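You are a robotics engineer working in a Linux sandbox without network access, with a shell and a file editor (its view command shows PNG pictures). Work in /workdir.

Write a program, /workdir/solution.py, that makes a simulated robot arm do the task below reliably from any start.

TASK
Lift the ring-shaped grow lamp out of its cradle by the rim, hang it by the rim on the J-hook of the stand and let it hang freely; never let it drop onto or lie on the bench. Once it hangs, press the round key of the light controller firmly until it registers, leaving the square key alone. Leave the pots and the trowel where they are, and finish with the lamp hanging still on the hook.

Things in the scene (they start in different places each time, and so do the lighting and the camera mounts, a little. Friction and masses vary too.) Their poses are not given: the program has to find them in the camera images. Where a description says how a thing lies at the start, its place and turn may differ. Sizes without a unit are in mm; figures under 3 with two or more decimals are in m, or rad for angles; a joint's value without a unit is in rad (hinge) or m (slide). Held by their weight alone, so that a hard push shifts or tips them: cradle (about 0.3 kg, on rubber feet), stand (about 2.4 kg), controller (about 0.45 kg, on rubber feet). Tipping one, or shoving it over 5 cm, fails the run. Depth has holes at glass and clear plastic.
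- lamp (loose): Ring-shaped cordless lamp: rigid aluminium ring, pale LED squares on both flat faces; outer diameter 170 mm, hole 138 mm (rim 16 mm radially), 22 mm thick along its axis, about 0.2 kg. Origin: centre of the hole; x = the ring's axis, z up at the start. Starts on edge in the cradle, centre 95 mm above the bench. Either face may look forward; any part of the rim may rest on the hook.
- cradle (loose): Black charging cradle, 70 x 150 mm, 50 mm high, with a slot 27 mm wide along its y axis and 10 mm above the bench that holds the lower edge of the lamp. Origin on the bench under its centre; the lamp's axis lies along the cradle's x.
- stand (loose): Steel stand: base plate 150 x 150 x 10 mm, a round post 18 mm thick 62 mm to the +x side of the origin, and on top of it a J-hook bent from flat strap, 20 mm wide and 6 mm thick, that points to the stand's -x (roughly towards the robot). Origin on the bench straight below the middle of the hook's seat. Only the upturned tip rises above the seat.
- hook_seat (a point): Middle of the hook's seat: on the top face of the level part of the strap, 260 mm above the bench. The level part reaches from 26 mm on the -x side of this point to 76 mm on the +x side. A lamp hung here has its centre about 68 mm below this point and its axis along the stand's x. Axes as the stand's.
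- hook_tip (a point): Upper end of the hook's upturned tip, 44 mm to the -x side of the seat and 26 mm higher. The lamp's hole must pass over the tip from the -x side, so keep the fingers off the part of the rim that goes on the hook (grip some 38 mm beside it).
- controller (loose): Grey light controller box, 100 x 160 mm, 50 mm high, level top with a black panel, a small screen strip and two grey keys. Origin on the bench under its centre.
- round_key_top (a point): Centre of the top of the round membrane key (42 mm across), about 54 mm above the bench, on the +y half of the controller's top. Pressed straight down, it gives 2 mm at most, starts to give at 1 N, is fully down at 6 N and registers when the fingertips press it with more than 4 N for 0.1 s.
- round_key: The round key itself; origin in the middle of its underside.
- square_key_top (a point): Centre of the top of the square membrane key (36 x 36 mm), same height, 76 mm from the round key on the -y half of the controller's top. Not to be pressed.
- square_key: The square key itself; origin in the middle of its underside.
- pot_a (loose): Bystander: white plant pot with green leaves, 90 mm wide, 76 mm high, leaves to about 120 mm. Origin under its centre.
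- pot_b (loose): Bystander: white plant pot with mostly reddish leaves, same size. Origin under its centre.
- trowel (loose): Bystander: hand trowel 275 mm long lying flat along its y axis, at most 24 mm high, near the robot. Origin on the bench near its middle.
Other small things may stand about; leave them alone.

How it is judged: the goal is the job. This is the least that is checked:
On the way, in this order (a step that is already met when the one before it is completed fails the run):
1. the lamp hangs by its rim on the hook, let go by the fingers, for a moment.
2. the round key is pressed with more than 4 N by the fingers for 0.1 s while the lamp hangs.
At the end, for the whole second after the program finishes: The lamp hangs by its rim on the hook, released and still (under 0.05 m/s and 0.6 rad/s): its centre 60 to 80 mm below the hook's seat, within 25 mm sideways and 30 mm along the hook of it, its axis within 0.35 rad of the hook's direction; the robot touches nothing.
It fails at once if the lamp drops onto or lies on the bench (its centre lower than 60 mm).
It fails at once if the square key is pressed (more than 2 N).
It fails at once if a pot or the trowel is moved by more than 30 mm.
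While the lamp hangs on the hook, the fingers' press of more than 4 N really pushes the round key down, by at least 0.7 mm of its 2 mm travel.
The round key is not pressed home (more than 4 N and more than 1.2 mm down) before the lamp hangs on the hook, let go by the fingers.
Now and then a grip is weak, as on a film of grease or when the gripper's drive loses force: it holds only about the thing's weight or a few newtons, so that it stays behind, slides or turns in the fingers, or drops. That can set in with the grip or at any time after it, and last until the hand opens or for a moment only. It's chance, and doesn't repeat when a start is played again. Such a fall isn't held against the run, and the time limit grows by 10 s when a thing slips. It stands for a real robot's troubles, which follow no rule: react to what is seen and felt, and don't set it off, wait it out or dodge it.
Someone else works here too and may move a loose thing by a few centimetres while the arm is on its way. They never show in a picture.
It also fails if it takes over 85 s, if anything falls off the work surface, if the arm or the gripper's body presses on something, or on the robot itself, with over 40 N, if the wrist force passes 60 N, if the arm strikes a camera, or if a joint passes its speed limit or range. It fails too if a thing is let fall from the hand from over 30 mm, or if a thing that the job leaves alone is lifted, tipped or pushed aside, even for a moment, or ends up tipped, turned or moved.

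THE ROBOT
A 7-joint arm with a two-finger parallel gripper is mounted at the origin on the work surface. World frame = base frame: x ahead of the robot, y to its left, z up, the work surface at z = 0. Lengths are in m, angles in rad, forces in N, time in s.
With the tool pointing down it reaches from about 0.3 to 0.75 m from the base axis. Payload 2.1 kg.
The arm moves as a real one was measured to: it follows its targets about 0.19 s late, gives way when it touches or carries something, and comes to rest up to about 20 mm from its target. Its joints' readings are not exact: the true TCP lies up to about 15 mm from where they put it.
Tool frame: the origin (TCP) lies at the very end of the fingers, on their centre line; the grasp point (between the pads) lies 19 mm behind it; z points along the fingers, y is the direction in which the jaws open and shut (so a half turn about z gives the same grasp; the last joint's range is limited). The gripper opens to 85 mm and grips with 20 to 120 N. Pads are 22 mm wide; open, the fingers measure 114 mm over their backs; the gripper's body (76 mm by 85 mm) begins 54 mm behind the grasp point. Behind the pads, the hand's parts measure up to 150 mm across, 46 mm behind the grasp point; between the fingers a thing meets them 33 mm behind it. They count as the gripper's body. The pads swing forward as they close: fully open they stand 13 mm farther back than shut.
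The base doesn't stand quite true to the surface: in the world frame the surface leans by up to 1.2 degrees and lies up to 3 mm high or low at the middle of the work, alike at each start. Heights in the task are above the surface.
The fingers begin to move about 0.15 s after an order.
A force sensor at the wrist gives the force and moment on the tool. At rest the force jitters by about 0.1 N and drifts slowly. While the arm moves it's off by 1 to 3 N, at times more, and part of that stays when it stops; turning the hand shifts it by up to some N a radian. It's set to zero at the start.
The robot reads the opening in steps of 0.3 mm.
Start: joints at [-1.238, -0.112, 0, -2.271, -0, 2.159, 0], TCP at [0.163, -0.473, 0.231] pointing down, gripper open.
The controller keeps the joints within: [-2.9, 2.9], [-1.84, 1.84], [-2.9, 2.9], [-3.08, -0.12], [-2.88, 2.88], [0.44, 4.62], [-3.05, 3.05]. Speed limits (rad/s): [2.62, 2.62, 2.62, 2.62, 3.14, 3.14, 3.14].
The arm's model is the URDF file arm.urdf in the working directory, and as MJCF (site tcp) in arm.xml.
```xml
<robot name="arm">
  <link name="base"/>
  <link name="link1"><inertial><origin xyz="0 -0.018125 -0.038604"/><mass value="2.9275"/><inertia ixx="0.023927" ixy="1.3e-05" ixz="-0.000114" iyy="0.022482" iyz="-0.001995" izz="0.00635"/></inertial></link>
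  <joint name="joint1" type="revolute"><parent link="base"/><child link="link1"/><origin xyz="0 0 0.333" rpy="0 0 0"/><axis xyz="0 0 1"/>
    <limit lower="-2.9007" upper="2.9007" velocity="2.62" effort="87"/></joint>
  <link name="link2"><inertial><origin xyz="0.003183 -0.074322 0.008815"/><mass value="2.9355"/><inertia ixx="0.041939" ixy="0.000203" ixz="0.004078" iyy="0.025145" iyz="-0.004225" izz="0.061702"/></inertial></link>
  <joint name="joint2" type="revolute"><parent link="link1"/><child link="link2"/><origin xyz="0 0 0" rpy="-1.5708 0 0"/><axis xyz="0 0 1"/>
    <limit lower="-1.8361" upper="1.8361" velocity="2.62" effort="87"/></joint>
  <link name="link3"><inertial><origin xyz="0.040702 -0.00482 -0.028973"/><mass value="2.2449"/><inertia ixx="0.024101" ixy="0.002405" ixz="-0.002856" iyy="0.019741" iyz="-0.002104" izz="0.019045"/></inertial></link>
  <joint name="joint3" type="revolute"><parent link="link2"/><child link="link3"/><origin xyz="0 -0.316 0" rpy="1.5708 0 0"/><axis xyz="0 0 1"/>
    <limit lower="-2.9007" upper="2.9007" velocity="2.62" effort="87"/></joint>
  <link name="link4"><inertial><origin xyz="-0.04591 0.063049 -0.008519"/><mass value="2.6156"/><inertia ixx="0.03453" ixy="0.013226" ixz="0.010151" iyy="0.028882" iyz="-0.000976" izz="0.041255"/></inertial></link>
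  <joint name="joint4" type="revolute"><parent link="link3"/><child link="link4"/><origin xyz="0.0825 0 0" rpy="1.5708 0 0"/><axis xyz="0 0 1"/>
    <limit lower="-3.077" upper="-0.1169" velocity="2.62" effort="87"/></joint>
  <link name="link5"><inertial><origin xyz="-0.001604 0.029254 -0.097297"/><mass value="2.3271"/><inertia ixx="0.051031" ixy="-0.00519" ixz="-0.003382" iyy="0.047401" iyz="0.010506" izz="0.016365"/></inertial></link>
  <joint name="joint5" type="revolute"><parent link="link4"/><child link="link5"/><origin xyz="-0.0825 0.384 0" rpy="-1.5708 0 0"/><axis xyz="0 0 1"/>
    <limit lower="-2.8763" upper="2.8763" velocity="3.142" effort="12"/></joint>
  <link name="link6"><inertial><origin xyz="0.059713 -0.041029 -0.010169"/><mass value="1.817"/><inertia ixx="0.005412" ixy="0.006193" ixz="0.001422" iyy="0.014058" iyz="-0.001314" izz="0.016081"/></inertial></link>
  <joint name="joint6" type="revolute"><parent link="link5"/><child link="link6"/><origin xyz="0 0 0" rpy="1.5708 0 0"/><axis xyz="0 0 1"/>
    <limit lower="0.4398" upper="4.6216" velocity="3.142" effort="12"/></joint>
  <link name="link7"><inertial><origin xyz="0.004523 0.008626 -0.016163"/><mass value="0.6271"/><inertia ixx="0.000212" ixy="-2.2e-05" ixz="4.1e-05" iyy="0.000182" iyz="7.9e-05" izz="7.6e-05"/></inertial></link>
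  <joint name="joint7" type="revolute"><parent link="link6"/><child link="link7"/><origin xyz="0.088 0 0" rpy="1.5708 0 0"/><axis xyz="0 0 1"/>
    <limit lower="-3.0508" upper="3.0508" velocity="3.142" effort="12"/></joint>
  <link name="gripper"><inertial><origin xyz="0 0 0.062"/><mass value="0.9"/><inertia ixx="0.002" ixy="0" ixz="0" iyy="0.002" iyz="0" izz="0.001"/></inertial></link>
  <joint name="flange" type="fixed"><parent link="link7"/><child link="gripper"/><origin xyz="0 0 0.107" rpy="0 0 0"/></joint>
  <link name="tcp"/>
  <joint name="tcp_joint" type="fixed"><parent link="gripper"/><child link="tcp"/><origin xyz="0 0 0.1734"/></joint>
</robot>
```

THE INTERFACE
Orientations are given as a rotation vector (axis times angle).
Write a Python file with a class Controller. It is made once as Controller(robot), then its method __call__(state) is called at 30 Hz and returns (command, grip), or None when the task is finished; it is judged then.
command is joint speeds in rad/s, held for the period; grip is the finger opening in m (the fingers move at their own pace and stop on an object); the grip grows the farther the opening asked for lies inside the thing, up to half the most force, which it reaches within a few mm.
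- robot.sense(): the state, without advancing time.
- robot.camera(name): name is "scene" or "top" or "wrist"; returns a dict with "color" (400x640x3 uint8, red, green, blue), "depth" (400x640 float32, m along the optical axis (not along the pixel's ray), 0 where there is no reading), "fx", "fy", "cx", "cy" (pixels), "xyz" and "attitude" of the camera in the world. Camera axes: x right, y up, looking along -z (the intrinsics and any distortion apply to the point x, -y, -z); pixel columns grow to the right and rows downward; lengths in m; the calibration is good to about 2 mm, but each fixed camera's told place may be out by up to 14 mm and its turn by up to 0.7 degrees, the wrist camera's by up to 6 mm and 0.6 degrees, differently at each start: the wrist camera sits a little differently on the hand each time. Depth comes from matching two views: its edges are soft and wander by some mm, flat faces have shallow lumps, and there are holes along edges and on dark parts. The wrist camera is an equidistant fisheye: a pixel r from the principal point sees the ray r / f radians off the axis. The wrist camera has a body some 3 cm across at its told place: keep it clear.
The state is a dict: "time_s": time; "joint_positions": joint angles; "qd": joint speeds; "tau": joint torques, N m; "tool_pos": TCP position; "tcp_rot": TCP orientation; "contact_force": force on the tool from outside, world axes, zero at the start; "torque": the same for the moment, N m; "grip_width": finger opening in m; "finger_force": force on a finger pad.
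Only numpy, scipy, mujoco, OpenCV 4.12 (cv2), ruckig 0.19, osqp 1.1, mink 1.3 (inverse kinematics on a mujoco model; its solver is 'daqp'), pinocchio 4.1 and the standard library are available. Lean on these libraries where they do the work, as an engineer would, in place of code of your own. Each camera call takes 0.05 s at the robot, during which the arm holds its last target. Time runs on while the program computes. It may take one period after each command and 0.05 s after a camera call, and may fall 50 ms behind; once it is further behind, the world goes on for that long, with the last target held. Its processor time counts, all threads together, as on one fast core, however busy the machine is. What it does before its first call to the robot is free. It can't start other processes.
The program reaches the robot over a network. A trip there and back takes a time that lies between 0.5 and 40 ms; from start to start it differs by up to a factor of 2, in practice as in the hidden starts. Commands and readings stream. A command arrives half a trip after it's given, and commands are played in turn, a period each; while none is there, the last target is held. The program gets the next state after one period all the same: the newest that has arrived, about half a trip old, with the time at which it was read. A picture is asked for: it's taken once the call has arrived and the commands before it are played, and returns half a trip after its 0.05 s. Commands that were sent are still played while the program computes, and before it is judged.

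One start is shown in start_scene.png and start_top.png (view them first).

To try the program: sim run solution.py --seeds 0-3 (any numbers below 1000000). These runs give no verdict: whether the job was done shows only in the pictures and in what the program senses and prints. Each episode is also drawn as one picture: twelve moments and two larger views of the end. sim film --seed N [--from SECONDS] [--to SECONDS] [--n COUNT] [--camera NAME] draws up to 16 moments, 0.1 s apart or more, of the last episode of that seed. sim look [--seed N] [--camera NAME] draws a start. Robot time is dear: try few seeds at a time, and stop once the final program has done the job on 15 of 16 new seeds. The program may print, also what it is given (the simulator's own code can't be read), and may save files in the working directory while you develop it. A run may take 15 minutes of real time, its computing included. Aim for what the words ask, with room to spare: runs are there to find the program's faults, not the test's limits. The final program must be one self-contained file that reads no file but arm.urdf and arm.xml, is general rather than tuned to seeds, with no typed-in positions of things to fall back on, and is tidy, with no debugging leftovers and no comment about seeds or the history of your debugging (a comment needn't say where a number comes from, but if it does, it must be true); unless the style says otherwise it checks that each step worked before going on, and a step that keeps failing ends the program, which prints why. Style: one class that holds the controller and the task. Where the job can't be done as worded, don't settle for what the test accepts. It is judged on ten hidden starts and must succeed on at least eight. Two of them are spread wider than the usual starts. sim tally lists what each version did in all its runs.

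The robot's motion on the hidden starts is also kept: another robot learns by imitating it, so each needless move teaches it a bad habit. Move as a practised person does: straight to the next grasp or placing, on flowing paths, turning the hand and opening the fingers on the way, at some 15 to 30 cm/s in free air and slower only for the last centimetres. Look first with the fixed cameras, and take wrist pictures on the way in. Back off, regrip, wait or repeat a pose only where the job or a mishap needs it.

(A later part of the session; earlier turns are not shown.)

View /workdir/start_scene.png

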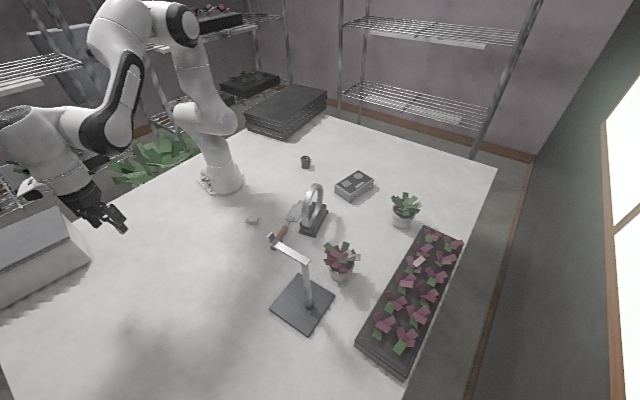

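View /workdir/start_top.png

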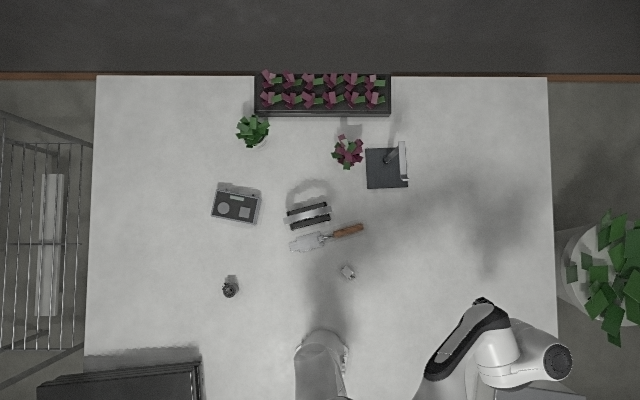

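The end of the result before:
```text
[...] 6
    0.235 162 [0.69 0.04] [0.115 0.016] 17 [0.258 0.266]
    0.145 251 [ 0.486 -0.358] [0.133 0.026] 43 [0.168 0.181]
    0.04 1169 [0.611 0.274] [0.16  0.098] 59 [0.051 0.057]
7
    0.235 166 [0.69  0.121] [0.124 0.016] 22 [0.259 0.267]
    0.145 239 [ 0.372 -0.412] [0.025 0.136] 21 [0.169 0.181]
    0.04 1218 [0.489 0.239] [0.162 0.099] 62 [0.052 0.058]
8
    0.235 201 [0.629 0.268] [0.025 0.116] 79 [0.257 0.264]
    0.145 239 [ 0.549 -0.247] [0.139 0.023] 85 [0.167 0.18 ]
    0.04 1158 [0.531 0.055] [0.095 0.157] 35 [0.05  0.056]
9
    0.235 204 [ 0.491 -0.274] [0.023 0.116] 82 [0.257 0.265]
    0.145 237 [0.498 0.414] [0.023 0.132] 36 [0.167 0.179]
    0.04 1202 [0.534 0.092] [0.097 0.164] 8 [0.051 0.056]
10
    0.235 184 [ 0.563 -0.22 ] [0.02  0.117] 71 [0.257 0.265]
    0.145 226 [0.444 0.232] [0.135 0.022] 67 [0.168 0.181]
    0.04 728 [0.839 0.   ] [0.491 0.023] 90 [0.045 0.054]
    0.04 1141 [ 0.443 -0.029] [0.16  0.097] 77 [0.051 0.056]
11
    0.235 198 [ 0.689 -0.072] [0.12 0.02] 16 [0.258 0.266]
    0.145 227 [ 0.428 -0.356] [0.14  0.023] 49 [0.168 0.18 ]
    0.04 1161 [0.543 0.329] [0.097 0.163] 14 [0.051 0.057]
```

```bash
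cd /workdir; cat > dev/hover.py <<'E'
import numpy as np, pickle, os, time, mujoco, mink, cv2
from ruckig import Ruckig, InputParameter, OutputParameter, Result
from scipy.spatial.transform import Rotation as R
from scipy import ndimage
DT=1/30
DOWN=np.diag([1.,-1,-1])
def cloud(c):
    h,w=c['depth'].shape
    u,v=np.meshgrid(np.arange(w),np.arange(h))
    x=(u-c['cx'])/c['fx'];y=(v-c['cy'])/c['fy']
    d=c['depth']
    return np.stack([x*d,-y*d,-d],-1)@R.from_rotvec(c['attitude']).as_matrix().T+c['xyz']
class Controller:
    def __init__(s, robot):
        s.r=robot
        s.m=mujoco.MjModel.from_xml_path('arm.xml');s.cfg=mink.Configuration(s.m)
        s.ft=mink.FrameTask('tcp','site',1.,.3,lm_damping=1e-3);s.pt=mink.PostureTask(s.m,cost=[0,0,.05,0,0,0,0]);s.pt.set_target(np.zeros(7))
        s.otg=Ruckig(6,DT);s.i=InputParameter(6);s.o=OutputParameter(6)
        s.log=[];s.pics=[];s.g=s.run();s.grip=.085
    def __call__(s,st):
        s.st=st
        try: next(s.g)
        except StopIteration:
            pickle.dump((s.log,s.pics),open('data/hover%d.pkl'%len([f for f in os.listdir('data') if f.startswith('hover')]),'wb'));return None
        t=time.process_time()
        s.otg.update(s.i,s.o);s.o.pass_to_input(s.i);p=np.array(s.o.new_position)
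        Rm=R.from_rotvec([p[3],p[4],0]).as_matrix()@R.from_rotvec([0,0,p[5]]).as_matrix()@DOWN
        s.ft.set_target(mink.SE3.from_rotation_and_translation(mink.SO3.from_matrix(Rm),p[:3]))
        q0=s.cfg.q.copy()
        for _ in range(2): s.cfg.integrate_inplace(mink.solve_ik(s.cfg,[s.ft,s.pt],DT,'daqp',damping=1e-6),DT)
        s.log.append(dict(st,q=s.cfg.q.copy(),p=p,cpu=time.process_time()-t,grip=s.grip))
        return (s.cfg.q-q0)/DT,s.grip
    def pic(s):
        a=s.r.sense();c=s.r.camera('wrist');s.pics.append((len(s.log),c,a,s.r.sense()))
    def go(s,p,v=.25,pics=(),wait=25):
        s.i.target_position=list(p);s.i.max_velocity=[v]*3+[1,1,1.5]
        yield
        T=s.o.trajectory.duration;n=int(T/DT)
        for k in range(n):
            if any(k==int(f*n) for f in pics): s.pic()
            yield
        for _ in range(wait): yield
        if pics: s.pic()
    def run(s):
        st=s.st;s.cfg.update(st['joint_positions'])
        s.i.current_position=list(st['tool_pos'])+[0,0,st['joint_positions'][0]];s.i.max_acceleration=[.7]*3+[3]*3;s.i.max_jerk=[4]*3+[20]*3
        c=s.r.camera('top');P=cloud(c);ok=(c['depth']>0)&(P[...,0]>.28)&(P[...,0]<.78)&(abs(P[...,1])<.6)
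        P[...,2]-=np.median(P[ok][:,2]);o=[]
        for lo,hi in((.235,.31),(.145,.195),(.038,.066)):
            l,n=ndimage.label(ok&(P[...,2]>lo)&(P[...,2]<hi));Q=P[l==np.argmax(np.bincount(l.ravel())[1:])+1][:,:2]
            e=np.linalg.eigh(np.cov(Q.T))[1][:,1];o.append((Q.mean(0),np.arctan2(e[1],e[0])%np.pi-np.pi))
        (a,ya),(l,yl),(k,yk)=o
        yield from s.go([*l,.28,0,0,yl],pics=(.5,.8))
        yield from s.go([*l,.2,0,0,yl],.08,pics=(.5,))
        yield from s.go([*l,.40,0,0,yl],wait=0)
        yield from s.go([a[0]-.13,a[1],.36,0,0,-1.57],pics=(.6,))
        yield from s.go([a[0]-.13,a[1]-.04,.35,.5,0,-1.57],pics=(.6,))
        s.grip=0
        yield from s.go([*k,.33,0,0,yk],pics=(.7,),wait=0)
        yield from s.go([*k,.12,0,0,yk],.2,pics=(.3,.6))
        yield from s.go([*k,.10,0,0,yk],.02)
E
sim run dev/hover.py --seeds 0; cat > dev/v4.py <<'E'
import pickle,numpy as np,cv2
np.set_printoptions(precision=4,suppress=True,linewidth=170)
log,pics=pickle.load(open('data/hover0.pkl','rb'))
G=lambda k:np.array([l[k] for l in log])
t=G('time_s');print('cpu',G('cpu').mean(),G('cpu').max(),np.diff(t)[np.diff(t)>.04])
for i,c,a,b in pics: print(i,a['time_s'],b['time_s'],log[i-1]['time_s'],log[i+1]['time_s'],log[i+2]['time_s'],log[i]['p'][:3]-b['tool_pos'],log[i]['q']-b['joint_positions'])
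ims=[]
for i,c,a,b in pics:
    z=cv2.applyColorMap(np.clip(c['depth']/.5*255,0,255).astype(np.uint8),cv2.COLORMAP_TURBO);z[c['depth']==0]=0
    ims.append(np.hstack([c['color'][...,::-1],z]))
ims=ims[:14]+[ims[0]*0]*(14-len(ims))
cv2.imwrite('dev/o.png',cv2.resize(np.vstack([np.hstack(ims[i:i+2]) for i in range(0,14,2)]),None,fx=.75,fy=.75))
try:
    import matplotlib;print('mpl')
except Exception as e:print(e)
E
python dev/v4.py
```

View /workdir/dev/o.png

```text
seed 0: ran (19.48 s)
  peaks (forces smoothed over 0.04 s; joint_speed as a share of its limit): {'wrist_N': 1.78, 'joint_speed': 0.33}
seed 0 drawn, picture: /workdir/pics/film_13_0.png
1 run
cpu 0.0003611537254901992 0.0040056579999999675 [0.1    0.1083 0.1167 0.1083 0.1084 0.1167 0.1083 0.1167 0.1083 0.1083 0.1166 0.1084 0.1167 0.1083 0.1084]
31 1.1 1.175 1.0667 1.2083 1.2417 [0.0417 0.0108 0.0062] [ 0.0798  0.0643 -0.0062  0.0958 -0.     -0.0509  0.1749]
49 1.775 1.8583 1.7417 1.8917 1.925 [0.0405 0.0088 0.0055] [ 0.0579  0.097  -0.0069  0.1471 -0.     -0.0695  0.1473]
86 3.0917 3.1667 3.0583 3.2 3.2333 [-0.0004 -0.0029  0.0034] [ 0.0025  0.0118 -0.0068  0.0278 -0.     -0.0281  0.0076]
106 3.8333 3.9083 3.8 3.9417 3.975 [ 0.0008 -0.0036 -0.0142] [ 0.0025  0.0078 -0.0068 -0.0294 -0.      0.0511  0.0073]
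150 5.375 5.4583 5.3417 5.4917 5.525 [ 0.0008 -0.0037  0.0019] [ 0.0025 -0.0072 -0.0068 -0.0094 -0.      0.0195  0.0073]
223 7.8917 7.9667 7.8583 8.0 8.0333 [-0.0057  0.0406 -0.0028] [ 0.0754 -0.0667 -0.0068 -0.0926 -0.      0.0489  0.0201]
270 9.5333 9.6167 9.5 9.65 9.6833 [-0.0014 -0.0034  0.0034] [ 0.0005 -0.0248 -0.0066 -0.0255  0.0001  0.0237 -0.0203]
288 10.2167 10.2917 10.1833 10.325 10.3583 [-0.0009 -0.0114 -0.0001] [-0.0983  0.0269 -0.0042  0.011   0.1715 -0.0482 -0.1478]
325 11.525 11.6 11.4917 11.6333 11.6667 [0.0013 0.0045 0.0067] [-0.0059  0.0086  0.0008  0.021   0.0247 -0.0279 -0.0166]
363 12.8667 12.95 12.8333 12.9833 13.0167 [0.0004 0.0366 0.0003] [ 0.0992  0.03   -0.0062  0.037  -0.0706  0.013   0.1351]
379 13.4833 13.5583 13.45 13.5917 13.625 [ 0.0038 -0.0023  0.0045] [ 0.0107  0.0187 -0.0074  0.0384 -0.0241 -0.0351  0.026 ]
393 14.025 14.1083 13.9917 14.1417 14.175 [ 0.0037 -0.0029 -0.0331] [ 0.0026  0.0192 -0.0044 -0.0626 -0.0142  0.0878  0.0113]
407 14.575 14.65 14.5417 14.6833 14.7167 [ 0.003  -0.0026 -0.0337] [ 0.0026  0.0345 -0.0044 -0.0499 -0.0141  0.0987  0.0113]
450 16.0833 16.1583 16.05 16.1917 16.225 [ 0.0041 -0.0013  0.0044] [ 0.0026 -0.011  -0.0044 -0.008  -0.0141  0.0163  0.0113]
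No module named 'matplotlib'
```

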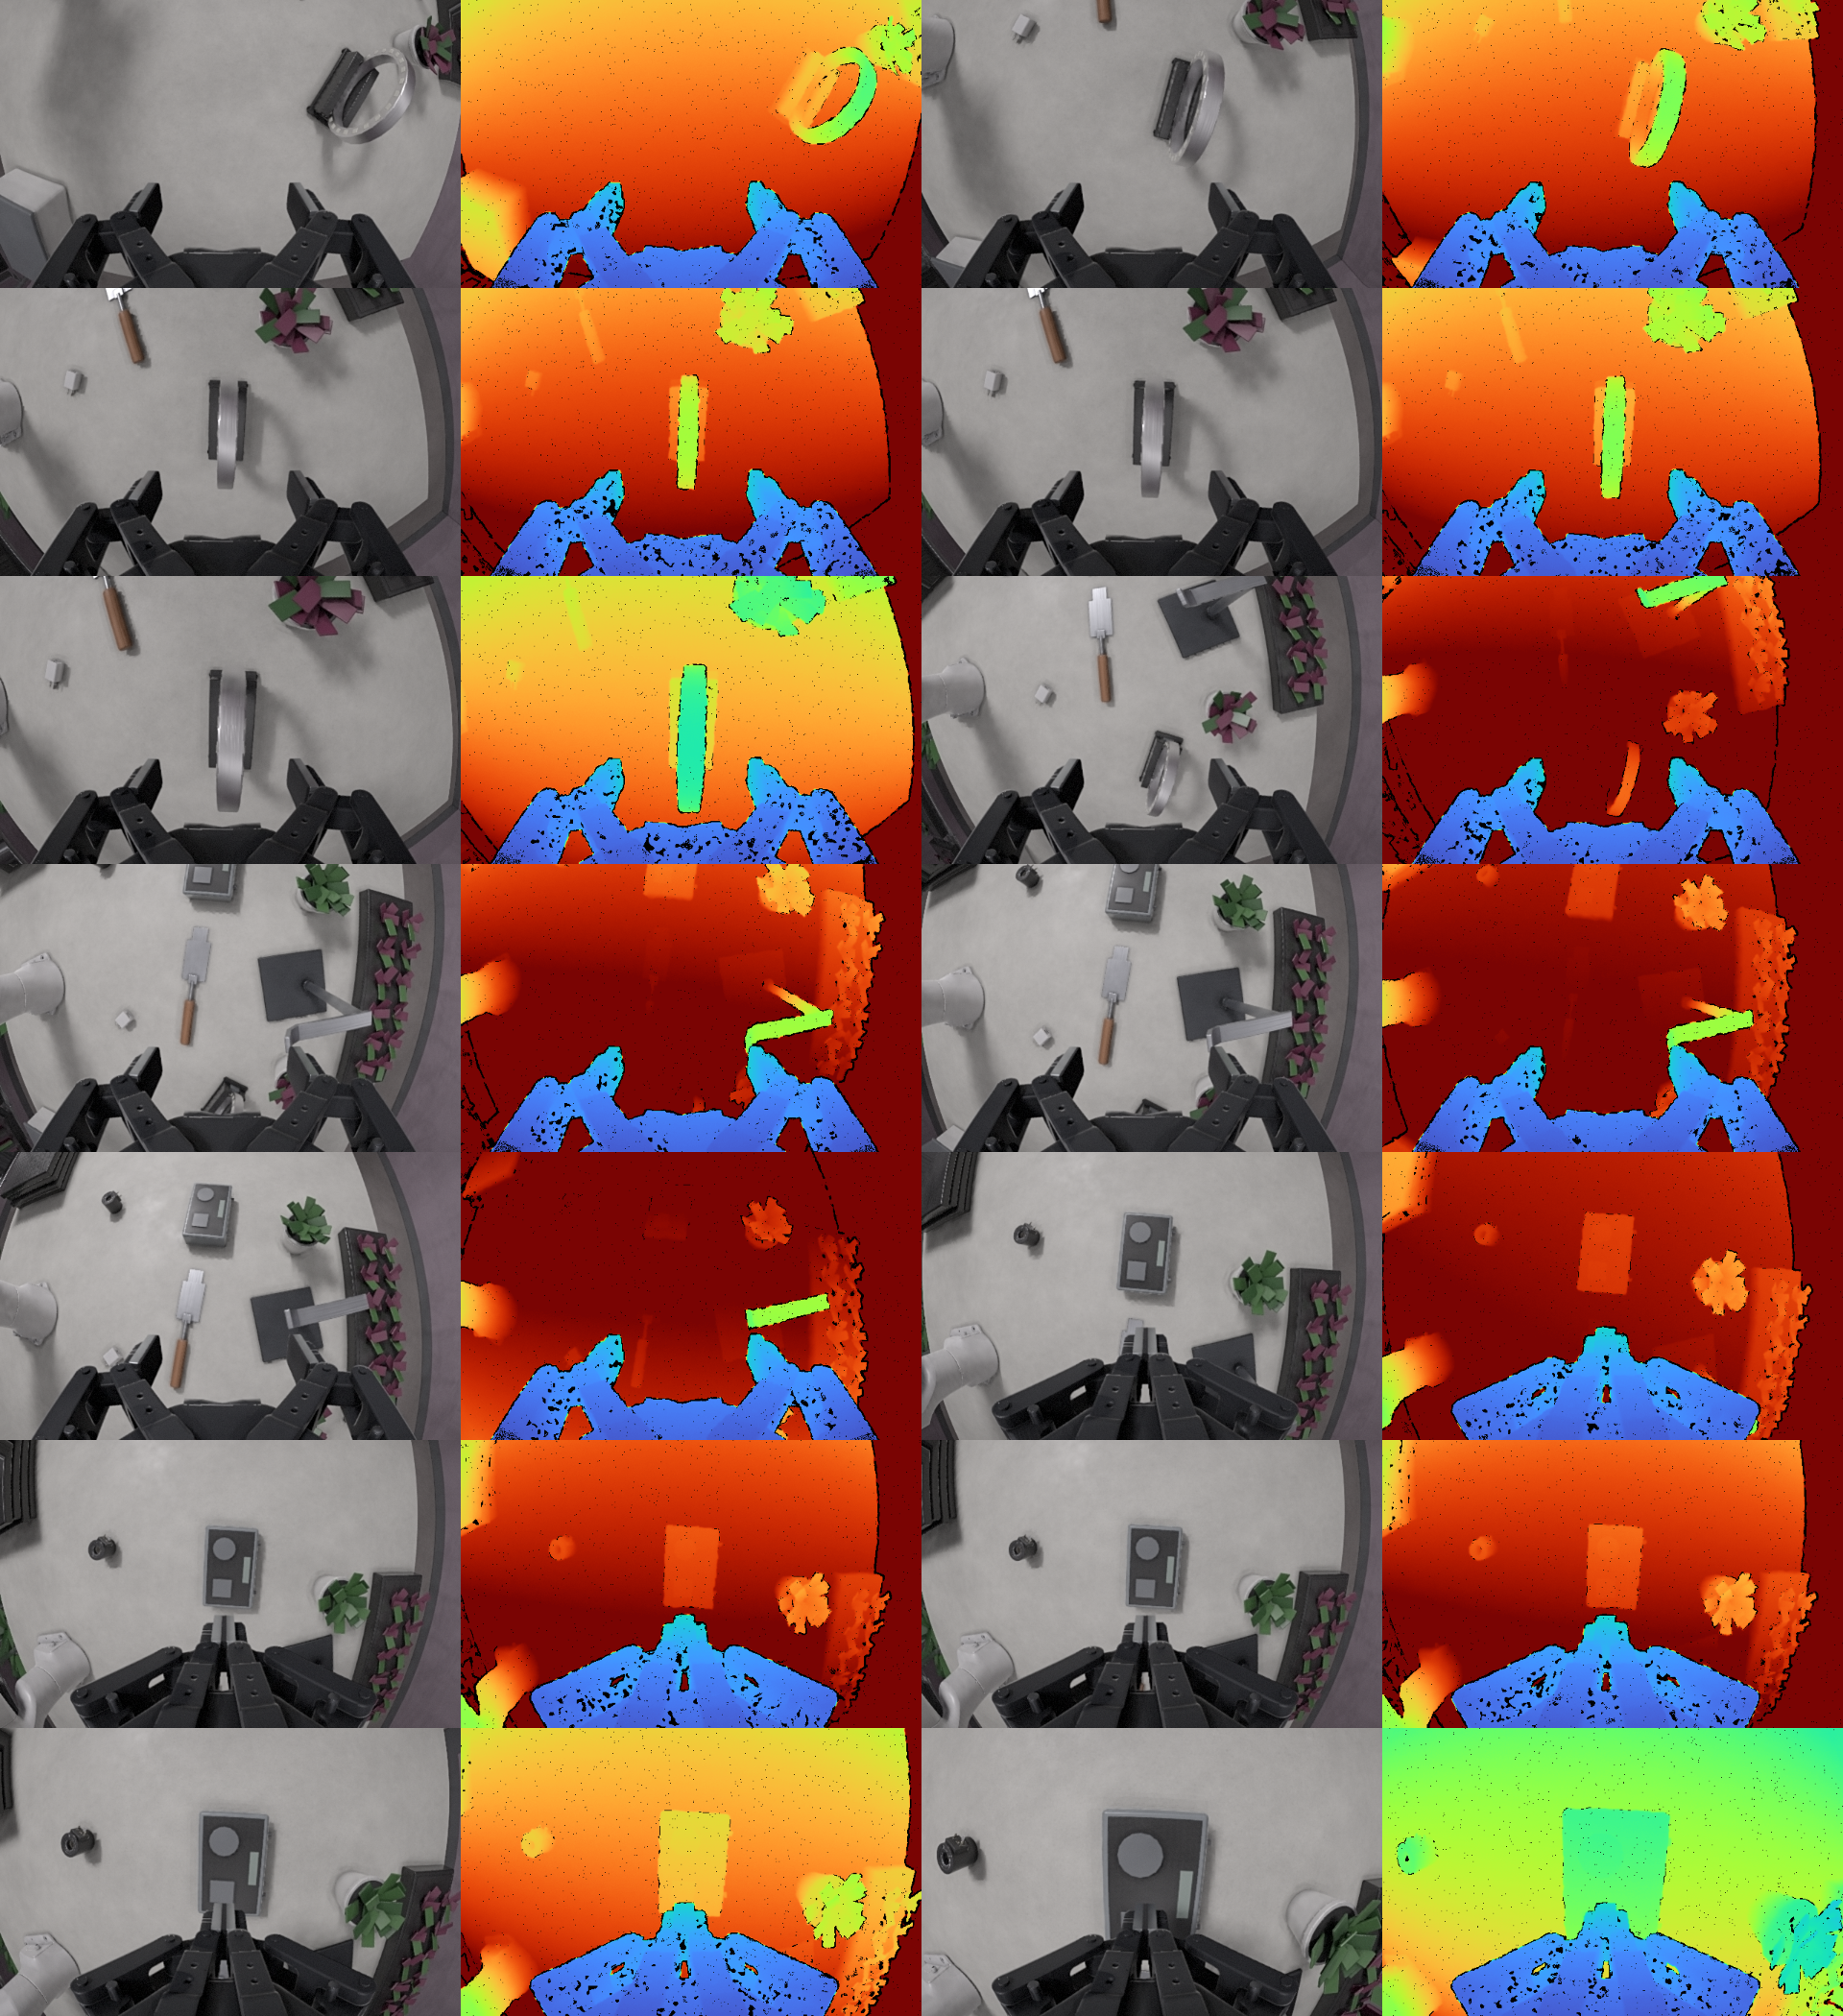

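```bash
cd /workdir; cat > dev/plot.py <<'E'
import numpy as np,cv2
C=[(0,0,220),(0,160,0),(220,0,0),(0,160,200),(180,0,180),(160,160,0),(0,0,0)]
def plot(t,rows,fn='dev/o.png',W=1700,H=190,marks=()):
    ims=[]
    for name,Y in rows:
        Y=np.array(Y,float).reshape(len(t),-1);im=np.full((H,W,3),255,np.uint8)
        lo,hi=np.nanmin(Y),np.nanmax(Y)+1e-9
        X=lambda t_:60+(t_-t[0])/(t[-1]-t[0])*(W-70)
        f=lambda y:H-10-(y-lo)/(hi-lo)*(H-20)
        for s in range(int(t[0])+1,int(t[-1])+1):
            cv2.line(im,(int(X(s)),0),(int(X(s)),H),(225,)*3);cv2.putText(im,str(s),(int(X(s)),H-2),0,.35,(0,0,0))
        for s in marks: cv2.line(im,(int(X(s)),0),(int(X(s)),15),(0,0,0))
        if lo<0<hi: cv2.line(im,(60,int(f(0))),(W,int(f(0))),(190,)*3)
        for j in range(Y.shape[1]): cv2.polylines(im,[np.c_[X(t),f(Y[:,j])].astype(np.int32)],False,C[j%7],1,cv2.LINE_AA)
        for s,y in(('%.3f'%hi,14),(name,H//2),('%.3f'%lo,H-8)): cv2.putText(im,s,(0,y),0,.45,(0,0,0))
        im[-1]=0;ims.append(im)
    cv2.imwrite(fn,np.vstack(ims))
E
cat > dev/v5.py <<'E'
import pickle,numpy as np
from plot import plot
from scipy.optimize import least_squares
np.set_printoptions(precision=4,suppress=True,linewidth=170)
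log,pics=pickle.load(open('data/hover0.pkl','rb'))
G=lambda k:np.array([l[k] for l in log])
t=G('time_s');q=G('joint_positions');qr=G('q');qd=G('qd')
rows=[]
for j in range(7):
    e=np.r_[0,qr[:-1,j]-q[1:,j]]
    w=abs(qd[:,j])>.02
    A=np.c_[qd[:,j],np.sign(qd[:,j]),np.ones(len(t)),np.gradient(qd[:,j],t)]
    co=np.linalg.lstsq(A[w],e[w],rcond=None)[0] if w.sum()>5 else np.zeros(4)
    print(j,co,(e-A@co)[w].std())
    rows.append((str(j),np.c_[e-co[0]*qd[:,j],qd[:,j]*.05]))
rows+=[('F',G('contact_force')),('T',G('torque')),('v',np.linalg.norm(np.gradient(G('tool_pos'),t,axis=0),axis=1)),('w',G('grip_width'))]
plot(t,rows,H=160)
E
python dev/v5.py
```

View /workdir/dev/o.png

```text
0 [ 0.1785  0.0162 -0.0005  0.0183] 0.009426948085017275
1 [ 0.2667  0.0072 -0.0092  0.0302] 0.013941599801858781
2 [-0.0257  0.0004 -0.0023  0.0051] 0.0006773180732086681
3 [0.2435 0.0204 0.002  0.0202] 0.015116077382442004
4 [0.1943 0.0242 0.0073 0.0127] 0.010437224555263927
5 [ 0.1854  0.03   -0.0034  0.0168] 0.006811718586079562
6 [ 0.2109  0.0164 -0.0047  0.016 ] 0.01409947363857394
```

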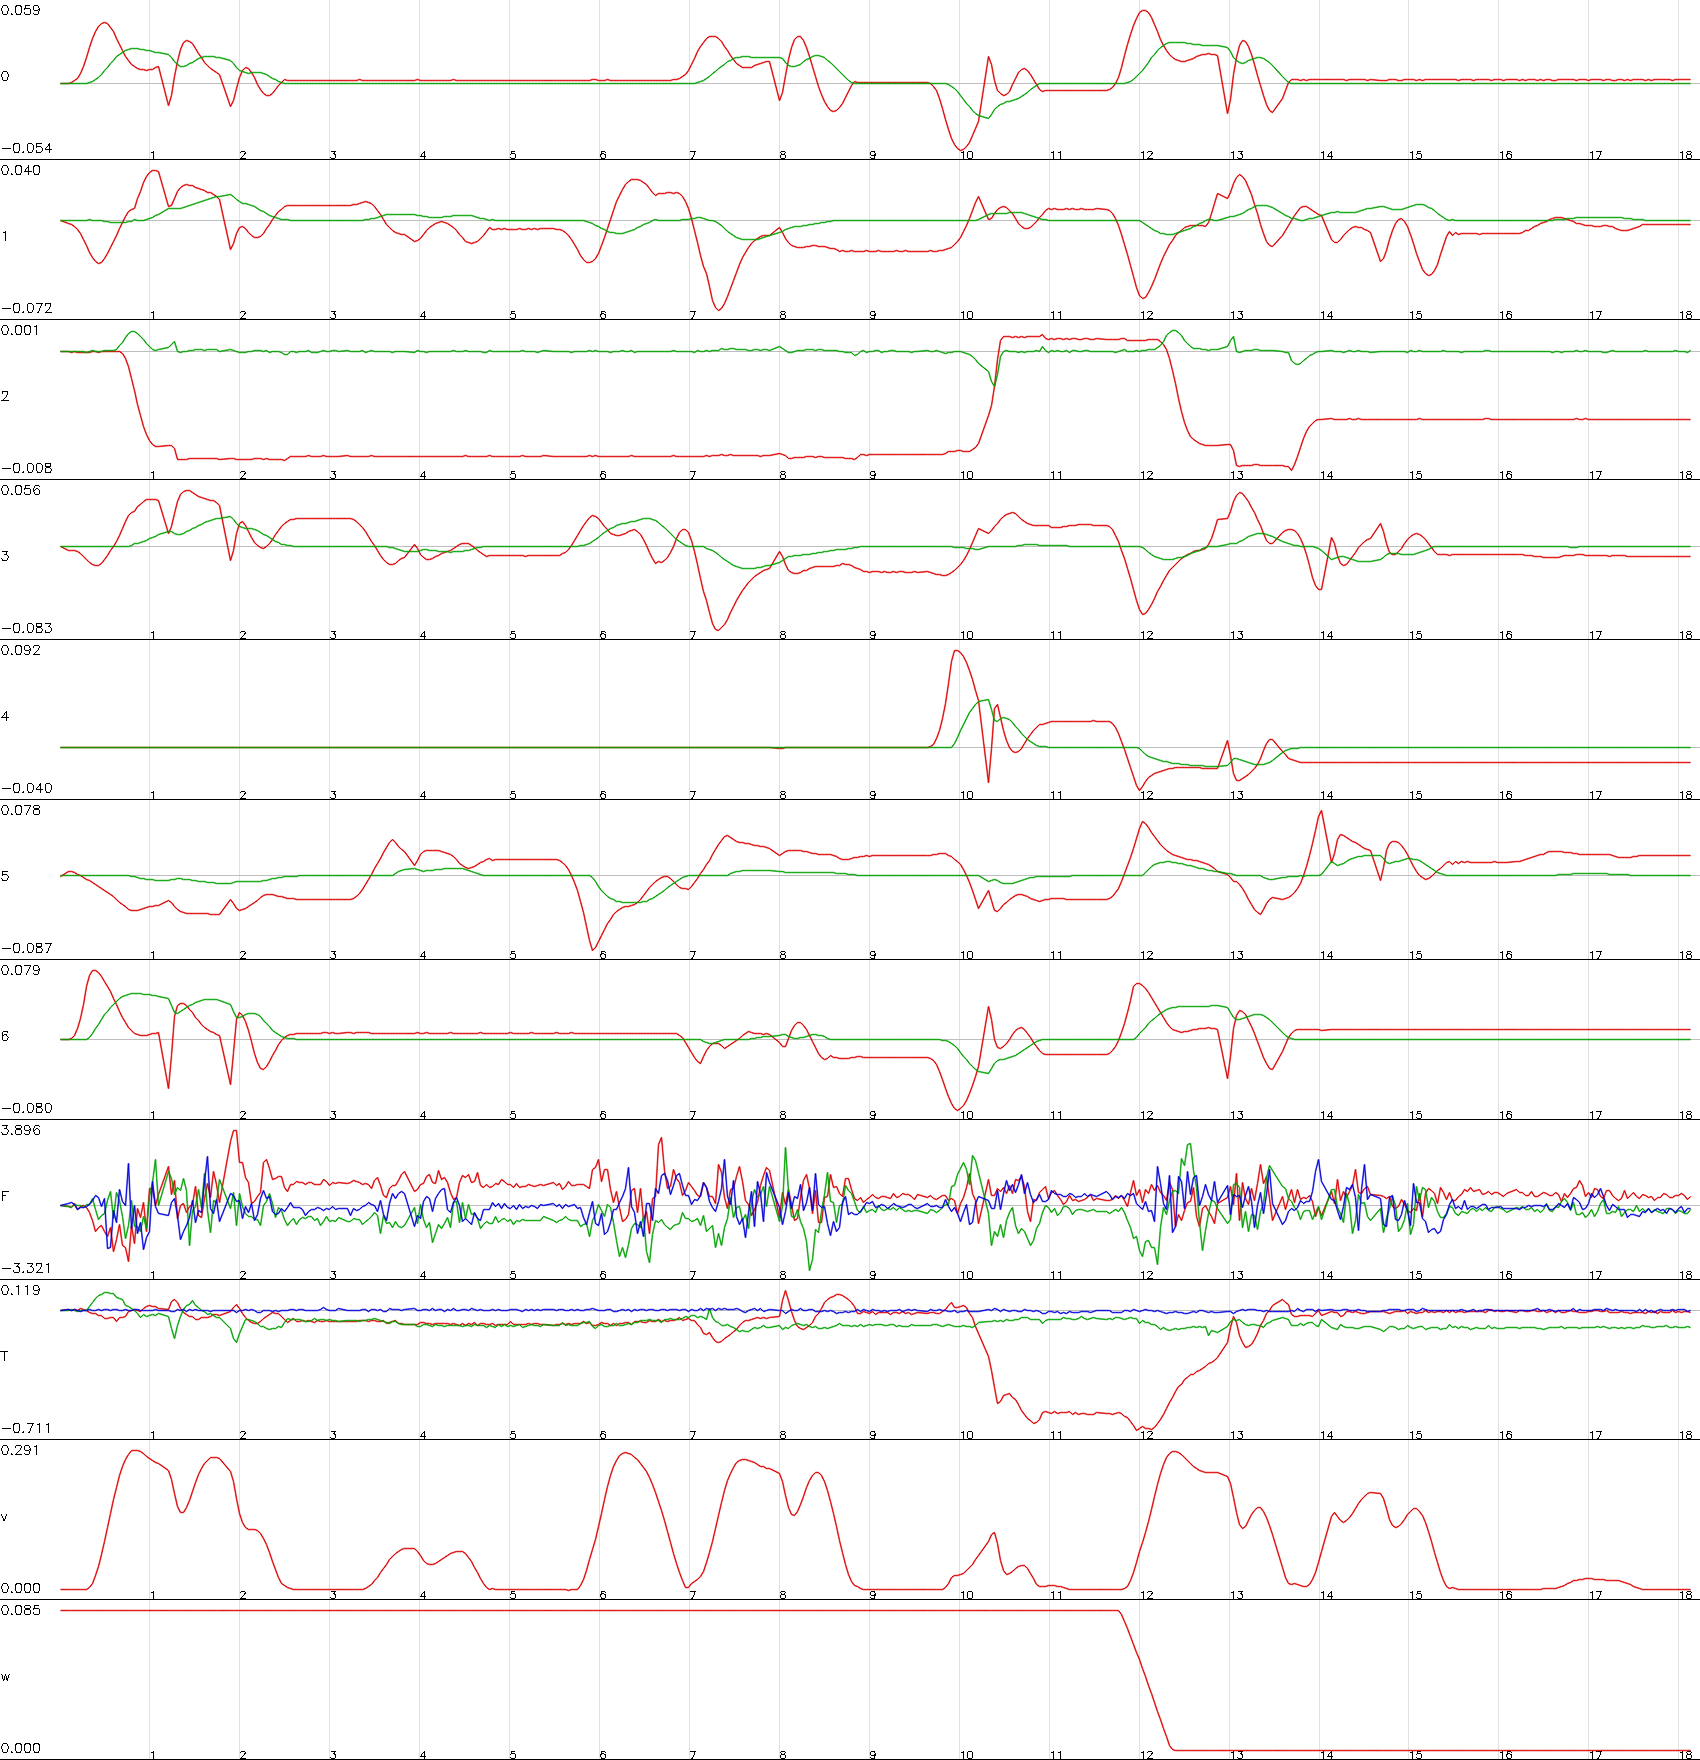

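```bash
cd /workdir; cat > dev/v6.py <<'E'
import pickle,numpy as np,cv2
from scipy.spatial.transform import Rotation as R
from scipy import ndimage
np.set_printoptions(precision=4,suppress=True,linewidth=170)
log,pics=pickle.load(open('data/hover0.pkl','rb'))
def cl(c):
    u,v=np.meshgrid(np.arange(640),np.arange(400));Rc=R.from_rotvec(c['attitude']).as_matrix()
    x=(u-c['cx'])/c['fx'];y=(v-c['cy'])/c['fy'];r=np.hypot(x,y);s=np.tan(r)/r
    D=c['depth'];P=np.stack([x*s*D,-y*s*D,-D],-1)@Rc.T+c['xyz']
    ok=D>0;Q=P[ok][::11];Q=Q[(Q[:,0]>.2)&(Q[:,0]<.85)];A=np.c_[Q[:,:2],np.ones(len(Q))];w=abs(Q[:,2])<.03
    for t in(.015,.006,.003,.003):
        co=np.linalg.lstsq(A[w],Q[w,2],rcond=None)[0];w=abs(Q[:,2]-A@co)<t
    return P,P[...,2]-P[...,:2]@co[:2]-co[2],ok,co
def sc(a,b,k=3000,W=600,H=300):
    im=np.full((H,W,3),255,np.uint8)
    for g in np.arange(-.1,.101,.01):
        cv2.line(im,(int(W/2+g*k),0),(int(W/2+g*k),H),(225,)*3);cv2.line(im,(0,int(H/2+g*k)),(W,int(H/2+g*k)),(225,)*3)
    x=(W/2+a*k).astype(int);y=(H/2-b*k).astype(int);m=(x>=0)&(x<W)&(y>=0)&(y<H);im[y[m],x[m]]=0;im[:,0]=im[0]=(0,0,255);return im
rows=[]
for i in (5,6,7,8):
    P,h,ok,co=cl(pics[i][1]);m=ok&(np.linalg.norm(P[...,:2]-[.68,0],axis=-1)<.075)&(h>.2)&(h<.30)
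    L=P[m&(abs(h-.26)<.004)][:,:2];e=np.linalg.eigh(np.cov(L.T))[1][:,1];e*=np.sign(e[0]);c=L.mean(0)
    a=(P[m][:,:2]-c)@e;b=(P[m][:,:2]-c)@[-e[1],e[0]];print(i,c,e,co,np.percentile((L-c)@e,[1,99]),c+e*np.percentile((L-c)@e,99))
    rows.append(np.hstack([sc(a,h[m]-.26),sc(a,b)]))
for i in (0,1,2,4):
    P,h,ok,co=cl(pics[i][1]);m=ok&(np.linalg.norm(P[...,:2]-[.54,-.318],axis=-1)<.1)&(h>.06)&(h<.185)
    L=P[m&(h>.13)][:,:2];e=np.linalg.eigh(np.cov(L.T))[1][:,1];e*=np.sign(e[0]);c=L.mean(0);print(i,c,e,co)
    a=(P[m][:,:2]-c)@e;b=(P[m][:,:2]-c)@[-e[1],e[0]]
    if i in(0,4):rows.append(np.hstack([sc(a,h[m]-.135),sc(a,b)]))
ex=[]
for i in (9,11,12):
    c=pics[i][1];P,h,ok,co=cl(c);m=ok&(np.linalg.norm(P[...,:2]-[.506,.274],axis=-1)<.12)&(abs(h-.051)<.006)
    r=cv2.minAreaRect(P[m][:,:2].astype('f4'));print(r,co)
    y=np.radians((r[2]+45)%90-45);g=np.arange(-100,100)*.001;X,Y=np.meshgrid(g,-g)
    W=np.stack([r[0][0]+X*np.cos(y)-Y*np.sin(y),r[0][1]+X*np.sin(y)+Y*np.cos(y),X],-1);W[...,2]=W[...,:2]@co[:2]+co[2]+.053
    C=(W-c['xyz'])@R.from_rotvec(c['attitude']).as_matrix();rr=np.hypot(C[...,0],C[...,1]);th=np.arctan2(rr,-C[...,2])
    U=(c['cx']+c['fx']*th*C[...,0]/rr).astype('f4');V=(c['cy']-c['fy']*th*C[...,1]/rr).astype('f4')
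    im=cv2.resize(cv2.remap(c['color'],U,V,1),None,fx=3,fy=3)
    if i==12: hh=cv2.resize(cv2.applyColorMap(np.clip((cv2.remap(h.astype('f4'),U,V,1)-.045)*20000,0,255).astype('u1'),20),None,fx=3,fy=3)
    for k in range(0,600,30): im[k,::3]=im[::3,k]=(0,255,255) if k!=300 else (0,0,255)
    ex.append(im)
cv2.imwrite('dev/o.png',np.hstack([np.vstack(rows),np.vstack(ex[1:]+[hh])]))
# lag model
G=lambda k:np.array([l[k] for l in log]);t=G('time_s');p=G('p')[:,:3];x=G('tool_pos')
best=[]
for d in np.arange(0.03,.22,.0167):
  for tau in np.arange(.01,.2,.02):
    tt=np.arange(0,t[-1],.004);
    ts=np.r_[0,np.stack([t[1:]-1/30,t[1:]],1).ravel()];ps=np.r_[p[:1],np.stack([np.r_[p[:1],p[:-2]],p[:-1]],1).reshape(-1,3)]
    from scipy.signal import lfilter
    u=np.stack([np.interp(tt-d,ts,ps[:,k]-p[0,k]) for k in range(3)],1);a=.004/(tau+.004);f=lfilter([a],[1,a-1],u,axis=0)+p[0]
    e=np.stack([np.interp(t,tt,f[:,k]) for k in range(3)],1)-x;best.append((np.sqrt((e**2).sum(1).mean()),d,tau))
print(np.array(sorted(best)[:5]))
E
python dev/v6.py
```

View /workdir/dev/o.png

```text
5 [ 0.6764 -0.0242] [0.9903 0.139 ] [ 0.0027 -0.0163 -0.0015] [-0.0464  0.0549] [ 0.7307 -0.0166]
6 [ 0.6754 -0.0196] [0.9851 0.1718] [ 0.0096 -0.0145 -0.0013] [-0.0488  0.0545] [ 0.7291 -0.0102]
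7 [ 0.6744 -0.0208] [0.9854 0.1704] [ 0.0013 -0.0154  0.0015] [-0.0482  0.0548] [ 0.7284 -0.0115]
8 [ 0.6716 -0.0215] [0.9846 0.1746] [-0.0142 -0.0168  0.006 ] [-0.0468  0.0549] [ 0.7257 -0.0119]
0 [ 0.5205 -0.3512] [0.5139 0.8578] [-0.0093 -0.0144 -0.0037]
1 [ 0.5291 -0.3364] [0.5184 0.8551] [-0.0054 -0.0142 -0.002 ]
2 [ 0.5361 -0.3247] [0.5177 0.8556] [-0.0032 -0.0143 -0.0014]
4 [ 0.5406 -0.3181] [0.5117 0.8592] [-0.0034 -0.0146 -0.0015]
((0.5083644986152649, 0.25262174010276794), (0.15830494463443756, 0.09954147785902023), 82.27853393554688) [ 0.0061 -0.0101  0.0024]
((0.508237361907959, 0.2569591999053955), (0.1585564762353897, 0.09951300919055939), 82.2140884399414) [ 0.0168 -0.0045 -0.0009]
((0.5064797401428223, 0.25091734528541565), (0.1755954921245575, 0.09934094548225403), 82.04141998291016) [ 0.0167 -0.0037 -0.001 ]
[[0.0063 0.1803 0.03  ]
 [0.0063 0.1636 0.05  ]
 [0.0063 0.197  0.01  ]
 [0.0064 0.1469 0.07  ]
 [0.0064 0.2137 0.01  ]]
```

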